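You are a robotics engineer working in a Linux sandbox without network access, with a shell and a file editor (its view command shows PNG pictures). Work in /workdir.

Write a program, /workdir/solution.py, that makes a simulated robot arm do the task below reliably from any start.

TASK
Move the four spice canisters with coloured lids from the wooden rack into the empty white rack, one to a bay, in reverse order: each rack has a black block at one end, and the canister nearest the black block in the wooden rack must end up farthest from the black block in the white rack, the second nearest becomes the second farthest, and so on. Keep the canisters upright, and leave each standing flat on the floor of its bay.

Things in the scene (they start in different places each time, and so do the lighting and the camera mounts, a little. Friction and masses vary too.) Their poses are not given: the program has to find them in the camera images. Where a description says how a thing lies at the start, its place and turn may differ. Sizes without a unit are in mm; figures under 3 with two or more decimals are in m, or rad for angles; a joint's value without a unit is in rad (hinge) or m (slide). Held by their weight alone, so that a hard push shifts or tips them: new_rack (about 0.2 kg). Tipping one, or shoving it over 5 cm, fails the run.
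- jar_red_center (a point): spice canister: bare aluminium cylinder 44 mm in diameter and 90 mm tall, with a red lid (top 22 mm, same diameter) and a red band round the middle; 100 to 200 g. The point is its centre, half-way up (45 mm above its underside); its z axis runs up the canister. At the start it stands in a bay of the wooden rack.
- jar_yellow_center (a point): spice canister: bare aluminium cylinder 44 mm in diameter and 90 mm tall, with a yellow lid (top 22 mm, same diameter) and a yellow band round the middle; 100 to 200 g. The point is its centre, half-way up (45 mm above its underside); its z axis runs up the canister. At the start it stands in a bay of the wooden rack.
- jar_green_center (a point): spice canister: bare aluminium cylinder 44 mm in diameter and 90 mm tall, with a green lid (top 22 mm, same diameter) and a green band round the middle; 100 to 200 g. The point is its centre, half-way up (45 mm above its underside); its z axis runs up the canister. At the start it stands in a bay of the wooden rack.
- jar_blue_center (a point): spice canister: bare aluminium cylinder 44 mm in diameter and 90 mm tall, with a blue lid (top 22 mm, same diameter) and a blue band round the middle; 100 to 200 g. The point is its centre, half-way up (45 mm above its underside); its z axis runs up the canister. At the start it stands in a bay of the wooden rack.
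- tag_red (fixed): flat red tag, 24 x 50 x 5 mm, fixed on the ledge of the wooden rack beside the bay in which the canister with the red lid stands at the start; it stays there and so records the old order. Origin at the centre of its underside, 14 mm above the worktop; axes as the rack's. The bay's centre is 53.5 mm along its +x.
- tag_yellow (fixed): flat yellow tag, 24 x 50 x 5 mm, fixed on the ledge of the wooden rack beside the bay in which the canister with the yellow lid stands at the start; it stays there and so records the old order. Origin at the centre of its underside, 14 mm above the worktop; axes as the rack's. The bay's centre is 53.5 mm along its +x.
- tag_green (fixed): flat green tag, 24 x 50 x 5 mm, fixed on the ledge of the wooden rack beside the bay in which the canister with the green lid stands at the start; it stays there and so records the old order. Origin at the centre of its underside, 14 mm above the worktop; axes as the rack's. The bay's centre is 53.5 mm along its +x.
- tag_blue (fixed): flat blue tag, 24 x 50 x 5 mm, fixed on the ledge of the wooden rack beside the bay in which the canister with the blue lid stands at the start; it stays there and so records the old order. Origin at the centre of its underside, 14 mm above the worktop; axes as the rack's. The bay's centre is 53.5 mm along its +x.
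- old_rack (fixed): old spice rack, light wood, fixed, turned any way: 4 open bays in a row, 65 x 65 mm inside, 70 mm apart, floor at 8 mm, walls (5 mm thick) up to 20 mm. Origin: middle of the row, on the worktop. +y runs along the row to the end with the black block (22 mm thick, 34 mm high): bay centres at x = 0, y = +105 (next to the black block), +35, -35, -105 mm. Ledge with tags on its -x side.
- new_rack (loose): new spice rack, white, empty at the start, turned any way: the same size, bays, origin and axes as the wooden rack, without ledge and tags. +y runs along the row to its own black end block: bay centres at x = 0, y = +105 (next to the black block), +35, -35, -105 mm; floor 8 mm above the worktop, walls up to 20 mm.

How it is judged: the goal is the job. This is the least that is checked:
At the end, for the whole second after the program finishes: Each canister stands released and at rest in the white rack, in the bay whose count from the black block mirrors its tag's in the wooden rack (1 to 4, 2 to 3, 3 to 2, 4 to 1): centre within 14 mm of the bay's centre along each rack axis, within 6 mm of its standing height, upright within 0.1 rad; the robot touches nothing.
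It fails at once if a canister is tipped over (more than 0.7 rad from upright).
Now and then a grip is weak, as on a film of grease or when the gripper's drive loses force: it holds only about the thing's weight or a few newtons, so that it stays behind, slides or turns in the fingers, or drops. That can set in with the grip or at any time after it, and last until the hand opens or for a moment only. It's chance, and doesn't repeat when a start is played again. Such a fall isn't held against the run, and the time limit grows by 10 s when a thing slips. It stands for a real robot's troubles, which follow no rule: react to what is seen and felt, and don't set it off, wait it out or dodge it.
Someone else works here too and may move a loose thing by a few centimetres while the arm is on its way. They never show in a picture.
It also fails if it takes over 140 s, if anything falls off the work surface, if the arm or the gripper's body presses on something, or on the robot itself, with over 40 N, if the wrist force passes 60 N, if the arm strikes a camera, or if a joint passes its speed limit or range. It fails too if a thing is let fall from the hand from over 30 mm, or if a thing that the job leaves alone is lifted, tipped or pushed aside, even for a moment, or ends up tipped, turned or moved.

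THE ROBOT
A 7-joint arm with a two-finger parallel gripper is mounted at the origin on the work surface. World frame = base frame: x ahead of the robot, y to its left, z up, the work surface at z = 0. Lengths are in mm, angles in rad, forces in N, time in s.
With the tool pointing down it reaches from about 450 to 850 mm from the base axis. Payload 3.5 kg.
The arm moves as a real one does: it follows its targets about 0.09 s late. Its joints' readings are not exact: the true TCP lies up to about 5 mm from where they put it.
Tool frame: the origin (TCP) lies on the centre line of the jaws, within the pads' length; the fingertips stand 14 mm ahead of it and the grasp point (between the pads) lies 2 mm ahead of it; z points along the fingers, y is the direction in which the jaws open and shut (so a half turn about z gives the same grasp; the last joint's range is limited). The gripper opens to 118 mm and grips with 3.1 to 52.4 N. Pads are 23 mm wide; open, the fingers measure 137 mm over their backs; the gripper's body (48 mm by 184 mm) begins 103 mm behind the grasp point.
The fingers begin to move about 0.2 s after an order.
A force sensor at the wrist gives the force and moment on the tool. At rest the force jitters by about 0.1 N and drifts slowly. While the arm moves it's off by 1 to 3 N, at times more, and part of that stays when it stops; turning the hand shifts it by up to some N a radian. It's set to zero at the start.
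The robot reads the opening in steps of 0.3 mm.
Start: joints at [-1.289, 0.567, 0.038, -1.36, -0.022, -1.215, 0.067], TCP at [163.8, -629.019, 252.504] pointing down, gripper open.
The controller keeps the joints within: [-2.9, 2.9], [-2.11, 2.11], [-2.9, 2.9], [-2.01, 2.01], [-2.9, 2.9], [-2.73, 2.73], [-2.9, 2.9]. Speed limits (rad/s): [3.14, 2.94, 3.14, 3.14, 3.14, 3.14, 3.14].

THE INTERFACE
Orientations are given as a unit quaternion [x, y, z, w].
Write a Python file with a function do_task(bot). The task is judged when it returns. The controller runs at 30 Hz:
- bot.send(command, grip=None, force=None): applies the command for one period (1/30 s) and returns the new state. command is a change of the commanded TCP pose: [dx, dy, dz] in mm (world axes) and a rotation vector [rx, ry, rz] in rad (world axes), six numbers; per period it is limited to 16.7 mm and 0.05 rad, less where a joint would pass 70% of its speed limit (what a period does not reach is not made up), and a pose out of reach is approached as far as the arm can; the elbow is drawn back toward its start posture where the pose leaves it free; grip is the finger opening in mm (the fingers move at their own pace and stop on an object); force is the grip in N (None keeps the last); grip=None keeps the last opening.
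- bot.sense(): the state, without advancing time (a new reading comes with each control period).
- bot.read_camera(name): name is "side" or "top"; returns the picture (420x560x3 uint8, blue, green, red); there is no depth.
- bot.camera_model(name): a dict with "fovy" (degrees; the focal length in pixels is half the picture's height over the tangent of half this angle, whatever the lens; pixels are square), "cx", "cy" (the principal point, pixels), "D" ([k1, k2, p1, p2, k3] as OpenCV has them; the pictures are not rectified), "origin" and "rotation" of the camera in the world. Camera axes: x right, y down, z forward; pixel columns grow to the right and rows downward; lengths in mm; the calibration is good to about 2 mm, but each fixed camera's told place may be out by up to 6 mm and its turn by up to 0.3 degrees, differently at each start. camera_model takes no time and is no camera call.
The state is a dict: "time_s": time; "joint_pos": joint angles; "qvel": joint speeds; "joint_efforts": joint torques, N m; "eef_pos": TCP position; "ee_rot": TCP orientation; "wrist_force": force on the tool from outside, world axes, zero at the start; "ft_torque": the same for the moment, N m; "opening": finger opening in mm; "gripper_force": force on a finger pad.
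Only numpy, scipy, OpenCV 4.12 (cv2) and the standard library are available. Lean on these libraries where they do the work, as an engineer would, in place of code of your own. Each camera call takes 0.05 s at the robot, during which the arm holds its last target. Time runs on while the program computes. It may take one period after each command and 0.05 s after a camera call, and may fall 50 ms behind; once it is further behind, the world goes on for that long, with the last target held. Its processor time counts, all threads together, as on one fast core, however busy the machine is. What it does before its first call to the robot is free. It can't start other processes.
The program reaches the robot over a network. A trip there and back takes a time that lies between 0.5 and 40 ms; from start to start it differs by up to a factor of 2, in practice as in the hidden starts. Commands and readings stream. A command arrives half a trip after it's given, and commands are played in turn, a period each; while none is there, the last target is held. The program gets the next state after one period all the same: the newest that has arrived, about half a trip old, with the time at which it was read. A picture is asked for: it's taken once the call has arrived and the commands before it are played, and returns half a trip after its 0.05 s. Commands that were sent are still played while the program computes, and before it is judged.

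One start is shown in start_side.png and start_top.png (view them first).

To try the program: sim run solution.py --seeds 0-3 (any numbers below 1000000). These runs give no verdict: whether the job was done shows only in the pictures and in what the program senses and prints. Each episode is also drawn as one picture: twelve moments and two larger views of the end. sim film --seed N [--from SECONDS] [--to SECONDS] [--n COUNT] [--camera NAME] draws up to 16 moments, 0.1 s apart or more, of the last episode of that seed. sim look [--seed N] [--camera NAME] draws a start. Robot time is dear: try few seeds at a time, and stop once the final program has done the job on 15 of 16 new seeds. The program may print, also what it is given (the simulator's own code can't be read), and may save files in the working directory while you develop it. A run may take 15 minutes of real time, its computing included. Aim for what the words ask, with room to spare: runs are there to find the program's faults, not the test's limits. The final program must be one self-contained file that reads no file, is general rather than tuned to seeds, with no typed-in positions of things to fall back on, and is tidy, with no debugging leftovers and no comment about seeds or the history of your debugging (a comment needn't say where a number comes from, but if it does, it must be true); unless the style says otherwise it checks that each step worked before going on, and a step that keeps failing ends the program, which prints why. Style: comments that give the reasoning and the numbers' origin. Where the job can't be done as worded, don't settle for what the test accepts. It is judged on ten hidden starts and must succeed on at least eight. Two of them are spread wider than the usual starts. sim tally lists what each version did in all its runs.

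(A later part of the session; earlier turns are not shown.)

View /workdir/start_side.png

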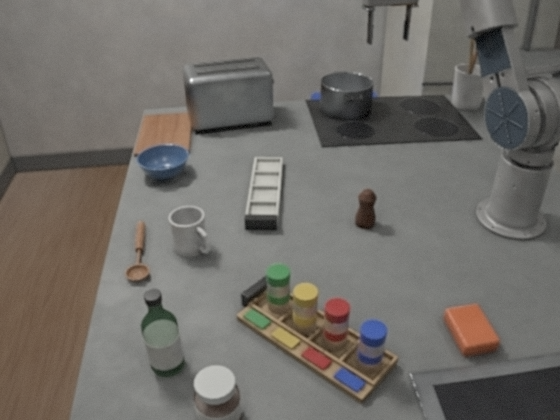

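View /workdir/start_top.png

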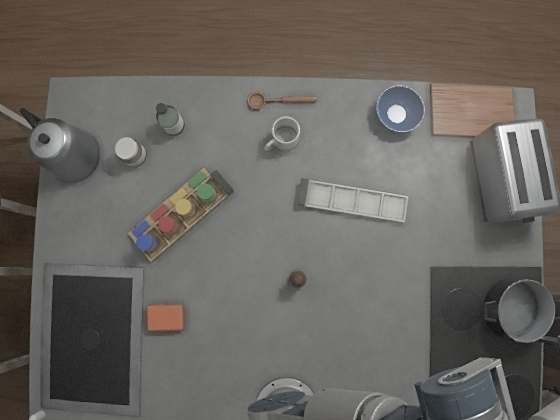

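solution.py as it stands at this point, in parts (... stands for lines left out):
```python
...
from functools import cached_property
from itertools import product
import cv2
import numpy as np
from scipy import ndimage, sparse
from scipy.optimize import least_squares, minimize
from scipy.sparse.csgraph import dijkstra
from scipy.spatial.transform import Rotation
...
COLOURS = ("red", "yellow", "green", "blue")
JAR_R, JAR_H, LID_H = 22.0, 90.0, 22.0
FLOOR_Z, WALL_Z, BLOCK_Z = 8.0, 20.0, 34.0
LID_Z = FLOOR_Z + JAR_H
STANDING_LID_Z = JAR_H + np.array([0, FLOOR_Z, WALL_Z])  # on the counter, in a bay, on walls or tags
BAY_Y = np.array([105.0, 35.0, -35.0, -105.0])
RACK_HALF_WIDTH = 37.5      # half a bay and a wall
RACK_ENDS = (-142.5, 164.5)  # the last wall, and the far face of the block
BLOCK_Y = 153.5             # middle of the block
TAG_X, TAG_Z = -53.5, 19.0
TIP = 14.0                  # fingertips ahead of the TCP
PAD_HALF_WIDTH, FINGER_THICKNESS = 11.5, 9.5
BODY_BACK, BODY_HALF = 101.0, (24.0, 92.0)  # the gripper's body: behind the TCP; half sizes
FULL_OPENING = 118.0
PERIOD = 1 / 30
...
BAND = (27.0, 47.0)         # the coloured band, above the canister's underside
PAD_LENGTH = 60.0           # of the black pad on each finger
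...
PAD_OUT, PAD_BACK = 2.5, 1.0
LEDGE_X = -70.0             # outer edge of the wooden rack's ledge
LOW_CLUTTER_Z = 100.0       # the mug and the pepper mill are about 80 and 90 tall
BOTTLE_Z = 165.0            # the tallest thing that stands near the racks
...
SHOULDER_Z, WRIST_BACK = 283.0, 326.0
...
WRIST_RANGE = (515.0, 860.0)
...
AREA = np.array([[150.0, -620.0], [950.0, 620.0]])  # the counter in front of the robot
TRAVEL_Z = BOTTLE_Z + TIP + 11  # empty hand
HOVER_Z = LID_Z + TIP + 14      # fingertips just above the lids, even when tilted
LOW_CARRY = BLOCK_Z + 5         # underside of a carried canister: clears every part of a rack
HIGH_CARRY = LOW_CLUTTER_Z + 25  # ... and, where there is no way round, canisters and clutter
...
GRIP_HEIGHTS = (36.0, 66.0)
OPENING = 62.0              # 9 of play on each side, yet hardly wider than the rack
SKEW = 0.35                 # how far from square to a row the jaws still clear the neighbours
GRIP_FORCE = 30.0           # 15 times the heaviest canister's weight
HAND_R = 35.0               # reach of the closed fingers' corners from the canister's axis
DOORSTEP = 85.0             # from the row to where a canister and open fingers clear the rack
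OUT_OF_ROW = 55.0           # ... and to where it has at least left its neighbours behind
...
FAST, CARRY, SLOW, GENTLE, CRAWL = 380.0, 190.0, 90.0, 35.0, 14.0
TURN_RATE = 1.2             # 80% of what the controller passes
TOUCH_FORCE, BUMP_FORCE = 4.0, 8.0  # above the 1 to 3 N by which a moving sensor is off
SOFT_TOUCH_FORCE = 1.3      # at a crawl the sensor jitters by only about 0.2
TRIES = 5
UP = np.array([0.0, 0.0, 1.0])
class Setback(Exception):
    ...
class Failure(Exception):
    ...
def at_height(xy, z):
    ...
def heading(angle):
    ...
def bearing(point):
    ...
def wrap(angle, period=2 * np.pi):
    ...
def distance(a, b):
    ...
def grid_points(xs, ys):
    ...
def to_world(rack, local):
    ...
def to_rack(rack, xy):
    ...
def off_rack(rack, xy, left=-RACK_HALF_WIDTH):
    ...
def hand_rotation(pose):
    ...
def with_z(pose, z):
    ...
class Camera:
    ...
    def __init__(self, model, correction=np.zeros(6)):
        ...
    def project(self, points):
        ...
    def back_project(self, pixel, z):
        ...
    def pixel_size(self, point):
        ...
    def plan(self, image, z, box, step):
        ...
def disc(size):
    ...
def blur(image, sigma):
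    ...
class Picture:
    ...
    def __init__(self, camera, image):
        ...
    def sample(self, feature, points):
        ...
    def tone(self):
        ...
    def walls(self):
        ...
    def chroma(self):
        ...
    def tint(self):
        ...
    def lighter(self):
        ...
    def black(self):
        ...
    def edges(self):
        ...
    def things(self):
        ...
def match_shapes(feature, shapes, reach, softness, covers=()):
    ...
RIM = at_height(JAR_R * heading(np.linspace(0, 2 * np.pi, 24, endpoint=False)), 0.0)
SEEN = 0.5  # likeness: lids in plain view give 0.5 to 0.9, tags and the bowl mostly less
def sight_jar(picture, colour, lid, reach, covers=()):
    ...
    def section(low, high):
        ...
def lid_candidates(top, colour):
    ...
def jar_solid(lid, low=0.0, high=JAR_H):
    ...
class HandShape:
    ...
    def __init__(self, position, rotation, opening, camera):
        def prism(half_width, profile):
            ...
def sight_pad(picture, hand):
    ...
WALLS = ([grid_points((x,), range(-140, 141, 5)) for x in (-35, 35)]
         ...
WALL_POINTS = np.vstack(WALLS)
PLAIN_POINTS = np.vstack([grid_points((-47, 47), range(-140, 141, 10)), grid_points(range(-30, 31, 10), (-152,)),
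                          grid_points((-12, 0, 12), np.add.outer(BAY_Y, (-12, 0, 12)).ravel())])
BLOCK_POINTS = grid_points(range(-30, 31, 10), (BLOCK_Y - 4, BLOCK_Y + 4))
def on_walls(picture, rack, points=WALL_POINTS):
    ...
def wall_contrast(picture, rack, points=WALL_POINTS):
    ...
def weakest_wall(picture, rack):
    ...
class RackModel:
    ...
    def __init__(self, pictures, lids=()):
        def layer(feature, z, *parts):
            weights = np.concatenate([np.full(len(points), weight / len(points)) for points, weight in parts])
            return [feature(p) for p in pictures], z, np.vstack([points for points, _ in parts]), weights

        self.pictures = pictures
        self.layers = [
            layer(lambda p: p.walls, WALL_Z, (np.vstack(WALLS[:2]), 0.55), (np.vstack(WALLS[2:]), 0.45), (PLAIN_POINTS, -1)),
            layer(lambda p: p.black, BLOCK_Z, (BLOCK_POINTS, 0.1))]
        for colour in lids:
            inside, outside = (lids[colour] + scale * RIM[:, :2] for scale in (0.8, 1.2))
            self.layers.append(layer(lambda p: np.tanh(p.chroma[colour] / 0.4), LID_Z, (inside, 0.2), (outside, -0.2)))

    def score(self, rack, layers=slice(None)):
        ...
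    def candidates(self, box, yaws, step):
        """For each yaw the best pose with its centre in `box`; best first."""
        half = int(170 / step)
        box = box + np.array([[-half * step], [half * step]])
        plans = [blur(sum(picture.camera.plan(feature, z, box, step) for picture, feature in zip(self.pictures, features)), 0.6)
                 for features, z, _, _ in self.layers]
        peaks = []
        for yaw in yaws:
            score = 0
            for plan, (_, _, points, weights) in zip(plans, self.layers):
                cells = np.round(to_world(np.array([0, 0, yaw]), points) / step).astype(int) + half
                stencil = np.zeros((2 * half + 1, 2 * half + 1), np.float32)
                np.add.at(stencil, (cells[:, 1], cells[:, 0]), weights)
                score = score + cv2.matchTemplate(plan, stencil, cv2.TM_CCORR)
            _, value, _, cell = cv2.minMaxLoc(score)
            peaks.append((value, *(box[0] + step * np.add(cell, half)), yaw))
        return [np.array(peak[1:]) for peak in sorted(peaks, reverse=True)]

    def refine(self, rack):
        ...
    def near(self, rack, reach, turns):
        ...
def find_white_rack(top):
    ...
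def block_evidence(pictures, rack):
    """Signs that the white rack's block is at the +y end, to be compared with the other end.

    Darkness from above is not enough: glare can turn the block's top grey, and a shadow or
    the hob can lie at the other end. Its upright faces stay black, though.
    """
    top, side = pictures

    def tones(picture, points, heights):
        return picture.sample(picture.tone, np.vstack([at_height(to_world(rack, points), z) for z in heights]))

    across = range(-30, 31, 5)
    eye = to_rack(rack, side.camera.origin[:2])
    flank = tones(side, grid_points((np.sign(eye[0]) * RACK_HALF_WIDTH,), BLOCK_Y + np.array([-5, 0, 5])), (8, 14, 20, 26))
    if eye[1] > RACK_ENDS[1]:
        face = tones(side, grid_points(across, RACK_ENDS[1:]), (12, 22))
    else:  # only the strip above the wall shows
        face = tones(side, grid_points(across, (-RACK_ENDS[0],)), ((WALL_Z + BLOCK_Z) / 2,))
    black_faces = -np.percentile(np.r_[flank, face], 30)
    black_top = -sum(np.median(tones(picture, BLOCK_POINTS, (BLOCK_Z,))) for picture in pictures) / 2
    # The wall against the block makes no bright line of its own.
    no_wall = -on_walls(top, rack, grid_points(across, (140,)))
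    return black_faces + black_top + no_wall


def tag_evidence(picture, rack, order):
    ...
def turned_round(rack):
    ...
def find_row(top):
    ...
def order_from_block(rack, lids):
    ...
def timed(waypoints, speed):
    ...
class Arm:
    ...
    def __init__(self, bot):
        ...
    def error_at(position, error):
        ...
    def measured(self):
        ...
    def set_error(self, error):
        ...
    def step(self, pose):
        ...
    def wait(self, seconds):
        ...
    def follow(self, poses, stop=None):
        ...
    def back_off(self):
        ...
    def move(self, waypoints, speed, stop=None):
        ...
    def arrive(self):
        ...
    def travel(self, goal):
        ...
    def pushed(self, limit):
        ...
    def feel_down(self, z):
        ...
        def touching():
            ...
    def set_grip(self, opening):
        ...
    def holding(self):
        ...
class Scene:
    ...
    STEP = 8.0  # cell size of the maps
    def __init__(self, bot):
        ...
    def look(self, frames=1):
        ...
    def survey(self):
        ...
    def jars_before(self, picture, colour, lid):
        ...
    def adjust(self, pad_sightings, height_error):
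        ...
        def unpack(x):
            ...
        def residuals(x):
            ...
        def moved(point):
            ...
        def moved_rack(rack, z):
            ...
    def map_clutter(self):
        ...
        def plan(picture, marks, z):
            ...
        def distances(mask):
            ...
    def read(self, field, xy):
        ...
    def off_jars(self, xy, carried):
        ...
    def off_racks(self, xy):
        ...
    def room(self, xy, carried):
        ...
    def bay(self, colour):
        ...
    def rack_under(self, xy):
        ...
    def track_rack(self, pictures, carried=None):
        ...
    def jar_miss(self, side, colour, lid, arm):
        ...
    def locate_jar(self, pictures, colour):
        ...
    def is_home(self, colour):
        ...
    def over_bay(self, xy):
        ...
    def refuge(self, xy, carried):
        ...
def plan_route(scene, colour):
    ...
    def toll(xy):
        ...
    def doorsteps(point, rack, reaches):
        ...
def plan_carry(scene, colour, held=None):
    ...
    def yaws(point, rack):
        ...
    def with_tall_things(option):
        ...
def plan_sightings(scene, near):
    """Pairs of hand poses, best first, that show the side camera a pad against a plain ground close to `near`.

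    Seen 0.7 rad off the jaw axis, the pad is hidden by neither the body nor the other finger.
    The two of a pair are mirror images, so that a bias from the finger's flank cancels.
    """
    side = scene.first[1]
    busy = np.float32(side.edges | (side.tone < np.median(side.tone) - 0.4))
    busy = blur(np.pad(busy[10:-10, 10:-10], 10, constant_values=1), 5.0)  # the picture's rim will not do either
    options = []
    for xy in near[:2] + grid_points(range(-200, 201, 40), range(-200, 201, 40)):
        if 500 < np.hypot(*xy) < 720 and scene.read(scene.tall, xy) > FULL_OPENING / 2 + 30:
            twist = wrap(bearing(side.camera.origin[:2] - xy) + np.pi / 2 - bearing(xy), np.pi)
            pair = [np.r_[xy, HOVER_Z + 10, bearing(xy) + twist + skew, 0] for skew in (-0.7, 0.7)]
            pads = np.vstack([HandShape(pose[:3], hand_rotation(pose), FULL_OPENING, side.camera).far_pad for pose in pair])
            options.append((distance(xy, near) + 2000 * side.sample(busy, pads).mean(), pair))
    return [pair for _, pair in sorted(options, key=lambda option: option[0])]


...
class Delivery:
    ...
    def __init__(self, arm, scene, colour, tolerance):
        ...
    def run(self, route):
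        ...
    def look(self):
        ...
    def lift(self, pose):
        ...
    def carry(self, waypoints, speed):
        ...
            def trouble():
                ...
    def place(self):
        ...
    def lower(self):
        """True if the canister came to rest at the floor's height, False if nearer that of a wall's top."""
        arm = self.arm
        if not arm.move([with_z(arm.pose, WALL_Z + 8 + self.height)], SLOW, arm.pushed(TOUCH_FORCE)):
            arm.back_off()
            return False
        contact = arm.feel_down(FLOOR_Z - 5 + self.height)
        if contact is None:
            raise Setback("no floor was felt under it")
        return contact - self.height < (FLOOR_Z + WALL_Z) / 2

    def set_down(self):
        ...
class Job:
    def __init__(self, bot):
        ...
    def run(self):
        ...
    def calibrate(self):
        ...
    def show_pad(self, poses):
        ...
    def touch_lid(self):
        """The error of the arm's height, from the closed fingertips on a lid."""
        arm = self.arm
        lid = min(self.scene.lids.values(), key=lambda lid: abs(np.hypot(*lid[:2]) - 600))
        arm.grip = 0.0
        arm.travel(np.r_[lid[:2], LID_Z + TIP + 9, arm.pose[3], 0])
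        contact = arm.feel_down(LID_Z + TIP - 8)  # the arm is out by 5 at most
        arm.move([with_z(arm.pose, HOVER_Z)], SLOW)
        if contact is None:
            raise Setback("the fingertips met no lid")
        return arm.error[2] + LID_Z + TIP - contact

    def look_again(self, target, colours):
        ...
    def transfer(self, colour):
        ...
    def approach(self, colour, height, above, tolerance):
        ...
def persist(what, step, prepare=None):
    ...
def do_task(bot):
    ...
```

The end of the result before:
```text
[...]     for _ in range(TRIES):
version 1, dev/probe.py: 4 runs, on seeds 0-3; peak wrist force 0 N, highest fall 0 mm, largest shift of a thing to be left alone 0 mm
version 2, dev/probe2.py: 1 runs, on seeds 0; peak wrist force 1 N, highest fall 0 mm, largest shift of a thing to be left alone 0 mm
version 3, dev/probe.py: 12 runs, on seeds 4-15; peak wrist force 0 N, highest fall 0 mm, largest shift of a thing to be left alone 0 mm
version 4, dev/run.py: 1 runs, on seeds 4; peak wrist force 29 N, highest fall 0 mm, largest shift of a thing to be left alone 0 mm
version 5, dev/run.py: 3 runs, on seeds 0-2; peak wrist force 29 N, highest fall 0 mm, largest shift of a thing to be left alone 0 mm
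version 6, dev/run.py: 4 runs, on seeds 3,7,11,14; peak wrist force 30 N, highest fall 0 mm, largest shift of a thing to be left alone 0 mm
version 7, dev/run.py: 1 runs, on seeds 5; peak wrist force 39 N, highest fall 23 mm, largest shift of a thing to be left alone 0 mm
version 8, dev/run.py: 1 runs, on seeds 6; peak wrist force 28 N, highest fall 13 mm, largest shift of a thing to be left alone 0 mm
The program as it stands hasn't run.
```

```bash
cd /workdir && sed -n 872,930p solution.py; tail -25 solution.py; awk 'length>120{print NR": "length}' solution.py
```

```text
    return np.linspace(*distance(ends, (0, 0)), 20)[:, None] * heading(np.linspace(*bearing(ends), 20)), HIGH_CARRY


def plan_carry(scene, colour, held=None):
    """Choose the grip for a route. Returns the grip's height and the hand poses along the route.

    The wrist cannot come closer than about 490 to the base axis while bays can be 340 from
    it, so the hand leans outward as far as it must. The lean cannot change while it holds
    the canister: every combination of lean and of yaw at both ends is scored on the whole way.
    `held` is the (yaw, tilt, height) of a grip that has been taken already.
    """
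    line, underside = plan_route(scene, colour)
    start, bay = scene.lids[colour], scene.bay(colour)
    source = scene.rack_under(start)

    def yaws(point, rack):
        """(yaw, cost): the jaws about square to the row; anything on the counter."""
        if rack is None:
            choices = [(yaw, 0.0) for yaw in np.radians(range(0, 360, 30))]
        else:
            choices = [(rack[2] + side + skew, 6 * abs(skew))
                       for side in (-np.pi / 2, np.pi / 2) for skew in (-SKEW, 0, SKEW)]
        scored = []
        for yaw, cost in choices:
            fingers = point[:2] + np.outer((-1, 1), heading(yaw + np.pi / 2)) * (OPENING / 2 + 5)
            cost += np.maximum(22 - scene.room(fingers, colour), 0).sum() / 4
            twist = wrap(yaw - bearing(point))
            if abs(twist) < 2.45:  # the last joint stops at 2.9, and a leaning wrist uses some of that
                scored.append((bearing(point) + twist, cost))
        return scored

    # The hand turns only once it is clear of the row.
    run = np.r_[0, np.cumsum(distance(line[1:], line[:-1]))]
    share = np.interp(run, (min(OUT_OF_ROW, run[-1] / 2), run[-1] + 1e-6), (0, 1))
    # Checked: the grasp, the route, the way in and the place itself.
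    xy = np.vstack([start[:2], line[::3], np.linspace(line[-1], bay, 4), bay])
    shares = np.r_[0, share[::3], np.ones(5)]
    undersides = np.r_[start[2] - JAR_H, np.full(len(xy) - 2, underside), FLOOR_Z]
    body = grid_points((-BODY_HALF[0], BODY_HALF[0]), np.linspace(-BODY_HALF[1], BODY_HALF[1], 7))

    # A canister on the counter is gripped no lower than one in a rack: it may stand by a wall.
    heights = np.add(GRIP_HEIGHTS, max(LID_Z - start[2], 0))
    # Beyond 0.54 rad the finger mounts would come within 10 of the neighbour's lid.
    grips = [yaws(start, source), np.linspace(-0.54, 0.54, 13), heights]
    if held is not None:
        grips = [[(held[0], 0.0)], held[1:2], held[2:]]
    options = []
    for (first, first_cost), tilt, height, (last, last_cost) in product(*grips, yaws(bay, scene.rack)):
        yaw = first + (last - first) * shares
        wrist = xy + WRIST_BACK * np.sin(tilt) * heading(yaw)
        stretch = np.hypot(distance(wrist, (0, 0)), undersides + height + WRIST_BACK * np.cos(tilt) - SHOULDER_Z)
        # Swinging the elbow out gains some 70 at the near limit; nothing helps at the far one.
        cost = (first_cost + last_cost + 0.5 * abs(last - first) + 0.2 * abs(first - bearing(start)) + 3 * abs(tilt)
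                + (max(WRIST_RANGE[0] - stretch.min(), 0) / 18) ** 2 + (max(stretch.max() - WRIST_RANGE[1], 0) / 8) ** 2
                + 3 * (height == heights[1]))
        options.append((cost, first, last, tilt, height))

    def with_tall_things(option):
        cost, first, last, tilt, height = option
        if not (arm.move([with_z(above, lid[2] + TIP - 3)], GENTLE, bump)
                and arm.move([with_z(above, lid[2] - JAR_H + height)], SLOW, bump)):
            arm.back_off()
            raise Setback("a finger met something on the way down")
        arm.arrive()


def persist(what, step, prepare=None):
    """Run a step until it works, with `prepare` between the tries."""
    for _ in range(TRIES):
        try:
            return step()
        except Setback as setback:
            print(f"Setback in {what}: {setback}.")
            if prepare:
                prepare()
    raise Failure(f"{what} failed {TRIES} times")


def do_task(bot):
    cv2.setNumThreads(1)  # the time of all threads counts, and these images are small
    try:
        Job(bot).run()
    except (Failure, Setback) as reason:
        print(f"Stopped: {reason}.")
377: 125
392: 128
441: 123
958: 124
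```

```bash
cd /workdir && python - <<'E'
s=open('solution.py').read()
def rep(a,b):
    global s
    assert s.count(a)==1,a
    s=s.replace(a,b)
rep("""            layer(lambda p: p.walls, WALL_Z, (np.vstack(WALLS[:2]), 0.55), (np.vstack(WALLS[2:]), 0.45), (PLAIN_POINTS, -1)),
""","""            layer(lambda p: p.walls, WALL_Z,
                  (np.vstack(WALLS[:2]), 0.55), (np.vstack(WALLS[2:]), 0.45), (PLAIN_POINTS, -1)),
""")
rep("""        plans = [blur(sum(picture.camera.plan(feature, z, box, step) for picture, feature in zip(self.pictures, features)), 0.6)
""","""        plans = [blur(sum(picture.camera.plan(feature, z, box, step)
                          for picture, feature in zip(self.pictures, features)), 0.6)
""")
rep("""    flank = tones(side, grid_points((np.sign(eye[0]) * RACK_HALF_WIDTH,), BLOCK_Y + np.array([-5, 0, 5])), (8, 14, 20, 26))
""","""    near_side = np.sign(eye[0]) * RACK_HALF_WIDTH
    flank = tones(side, grid_points((near_side,), BLOCK_Y + np.array([-5, 0, 5])), (8, 14, 20, 26))
""")
rep("""            pads = np.vstack([HandShape(pose[:3], hand_rotation(pose), FULL_OPENING, side.camera).far_pad for pose in pair])
""","""            pads = np.vstack([HandShape(pose[:3], hand_rotation(pose), FULL_OPENING, side.camera).far_pad
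                              for pose in pair])
""")
rep("""        if contact is None:
            raise Setback("the fingertips met no lid")
""","""        if contact is None or contact > LID_Z + TIP + 7:
            raise Setback("the fingertips met no lid at its height")
""")
open('solution.py','w').write(s)
E
awk 'length>120{print NR": "length}' solution.py; python -m pyflakes solution.py 2>&1|head; time sim run solution.py --seeds 1000-1003
```

```text
seed 1000: ran (97.76 s, 2.28 s of it while the program computed)
  peaks (forces smoothed over 0.04 s; joint_speed as a share of its limit): {'wrist_N': 21.9, 'joint_speed': 0.35}; upsets: ['new_rack was moved 30 mm at 4.0 s']
  printed:
    Order from the block in the wooden rack: red, yellow, green, blue
    The white rack has moved by 30 mm.
    Setback in moving the red canister: it slipped in the fingers.
    All four canisters stand in their bays, within 2.6 mm of the centres.
seed 1001: ran (75.38 s, 2.12 s of it while the program computed)
  peaks (forces smoothed over 0.04 s; joint_speed as a share of its limit): {'wrist_N': 29.74, 'joint_speed': 0.43}; upsets: ['new_rack was moved 31 mm at 2.8 s']
  printed:
    Order from the block in the wooden rack: green, yellow, red, blue
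    The white rack has moved by 32 mm.
    All four canisters stand in their bays, within 2.0 mm of the centres.
seed 1002: ran (93.84 s, 2.24 s of it while the program computed)
  peaks (forces smoothed over 0.04 s; joint_speed as a share of its limit): {'wrist_N': 30.02, 'joint_speed': 0.35}
  printed:
    Order from the block in the wooden rack: green, blue, yellow, red
    Setback in moving the yellow canister: it slipped in the fingers.
    All four canisters stand in their bays, within 2.6 mm of the centres.
seed 1003: ran (92.52 s, 2.15 s of it while the program computed)
  peaks (forces smoothed over 0.04 s; joint_speed as a share of its limit): {'wrist_N': 21.99, 'joint_speed': 0.49}; upsets: ['new_rack was moved 34 mm at 2.5 s']
  printed:
    Order from the block in the wooden rack: blue, red, green, yellow
    The white rack has moved by 34 mm.
    Setback in moving the red canister: it slipped in the fingers.
    All four canisters stand in their bays, within 2.6 mm of the centres.
seed 1000 drawn, picture: /workdir/pics/film_31_1000.png
seed 1001 drawn, picture: /workdir/pics/film_31_1001.png
seed 1002 drawn, picture: /workdir/pics/film_31_1002.png
seed 1003 drawn, picture: /workdir/pics/film_31_1003.png
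4 run

real	1m28.264s
user	0m0.024s
sys	0m0.004s
```

View /workdir/pics/film_31_1000.png

View /workdir/pics/film_31_1002.png

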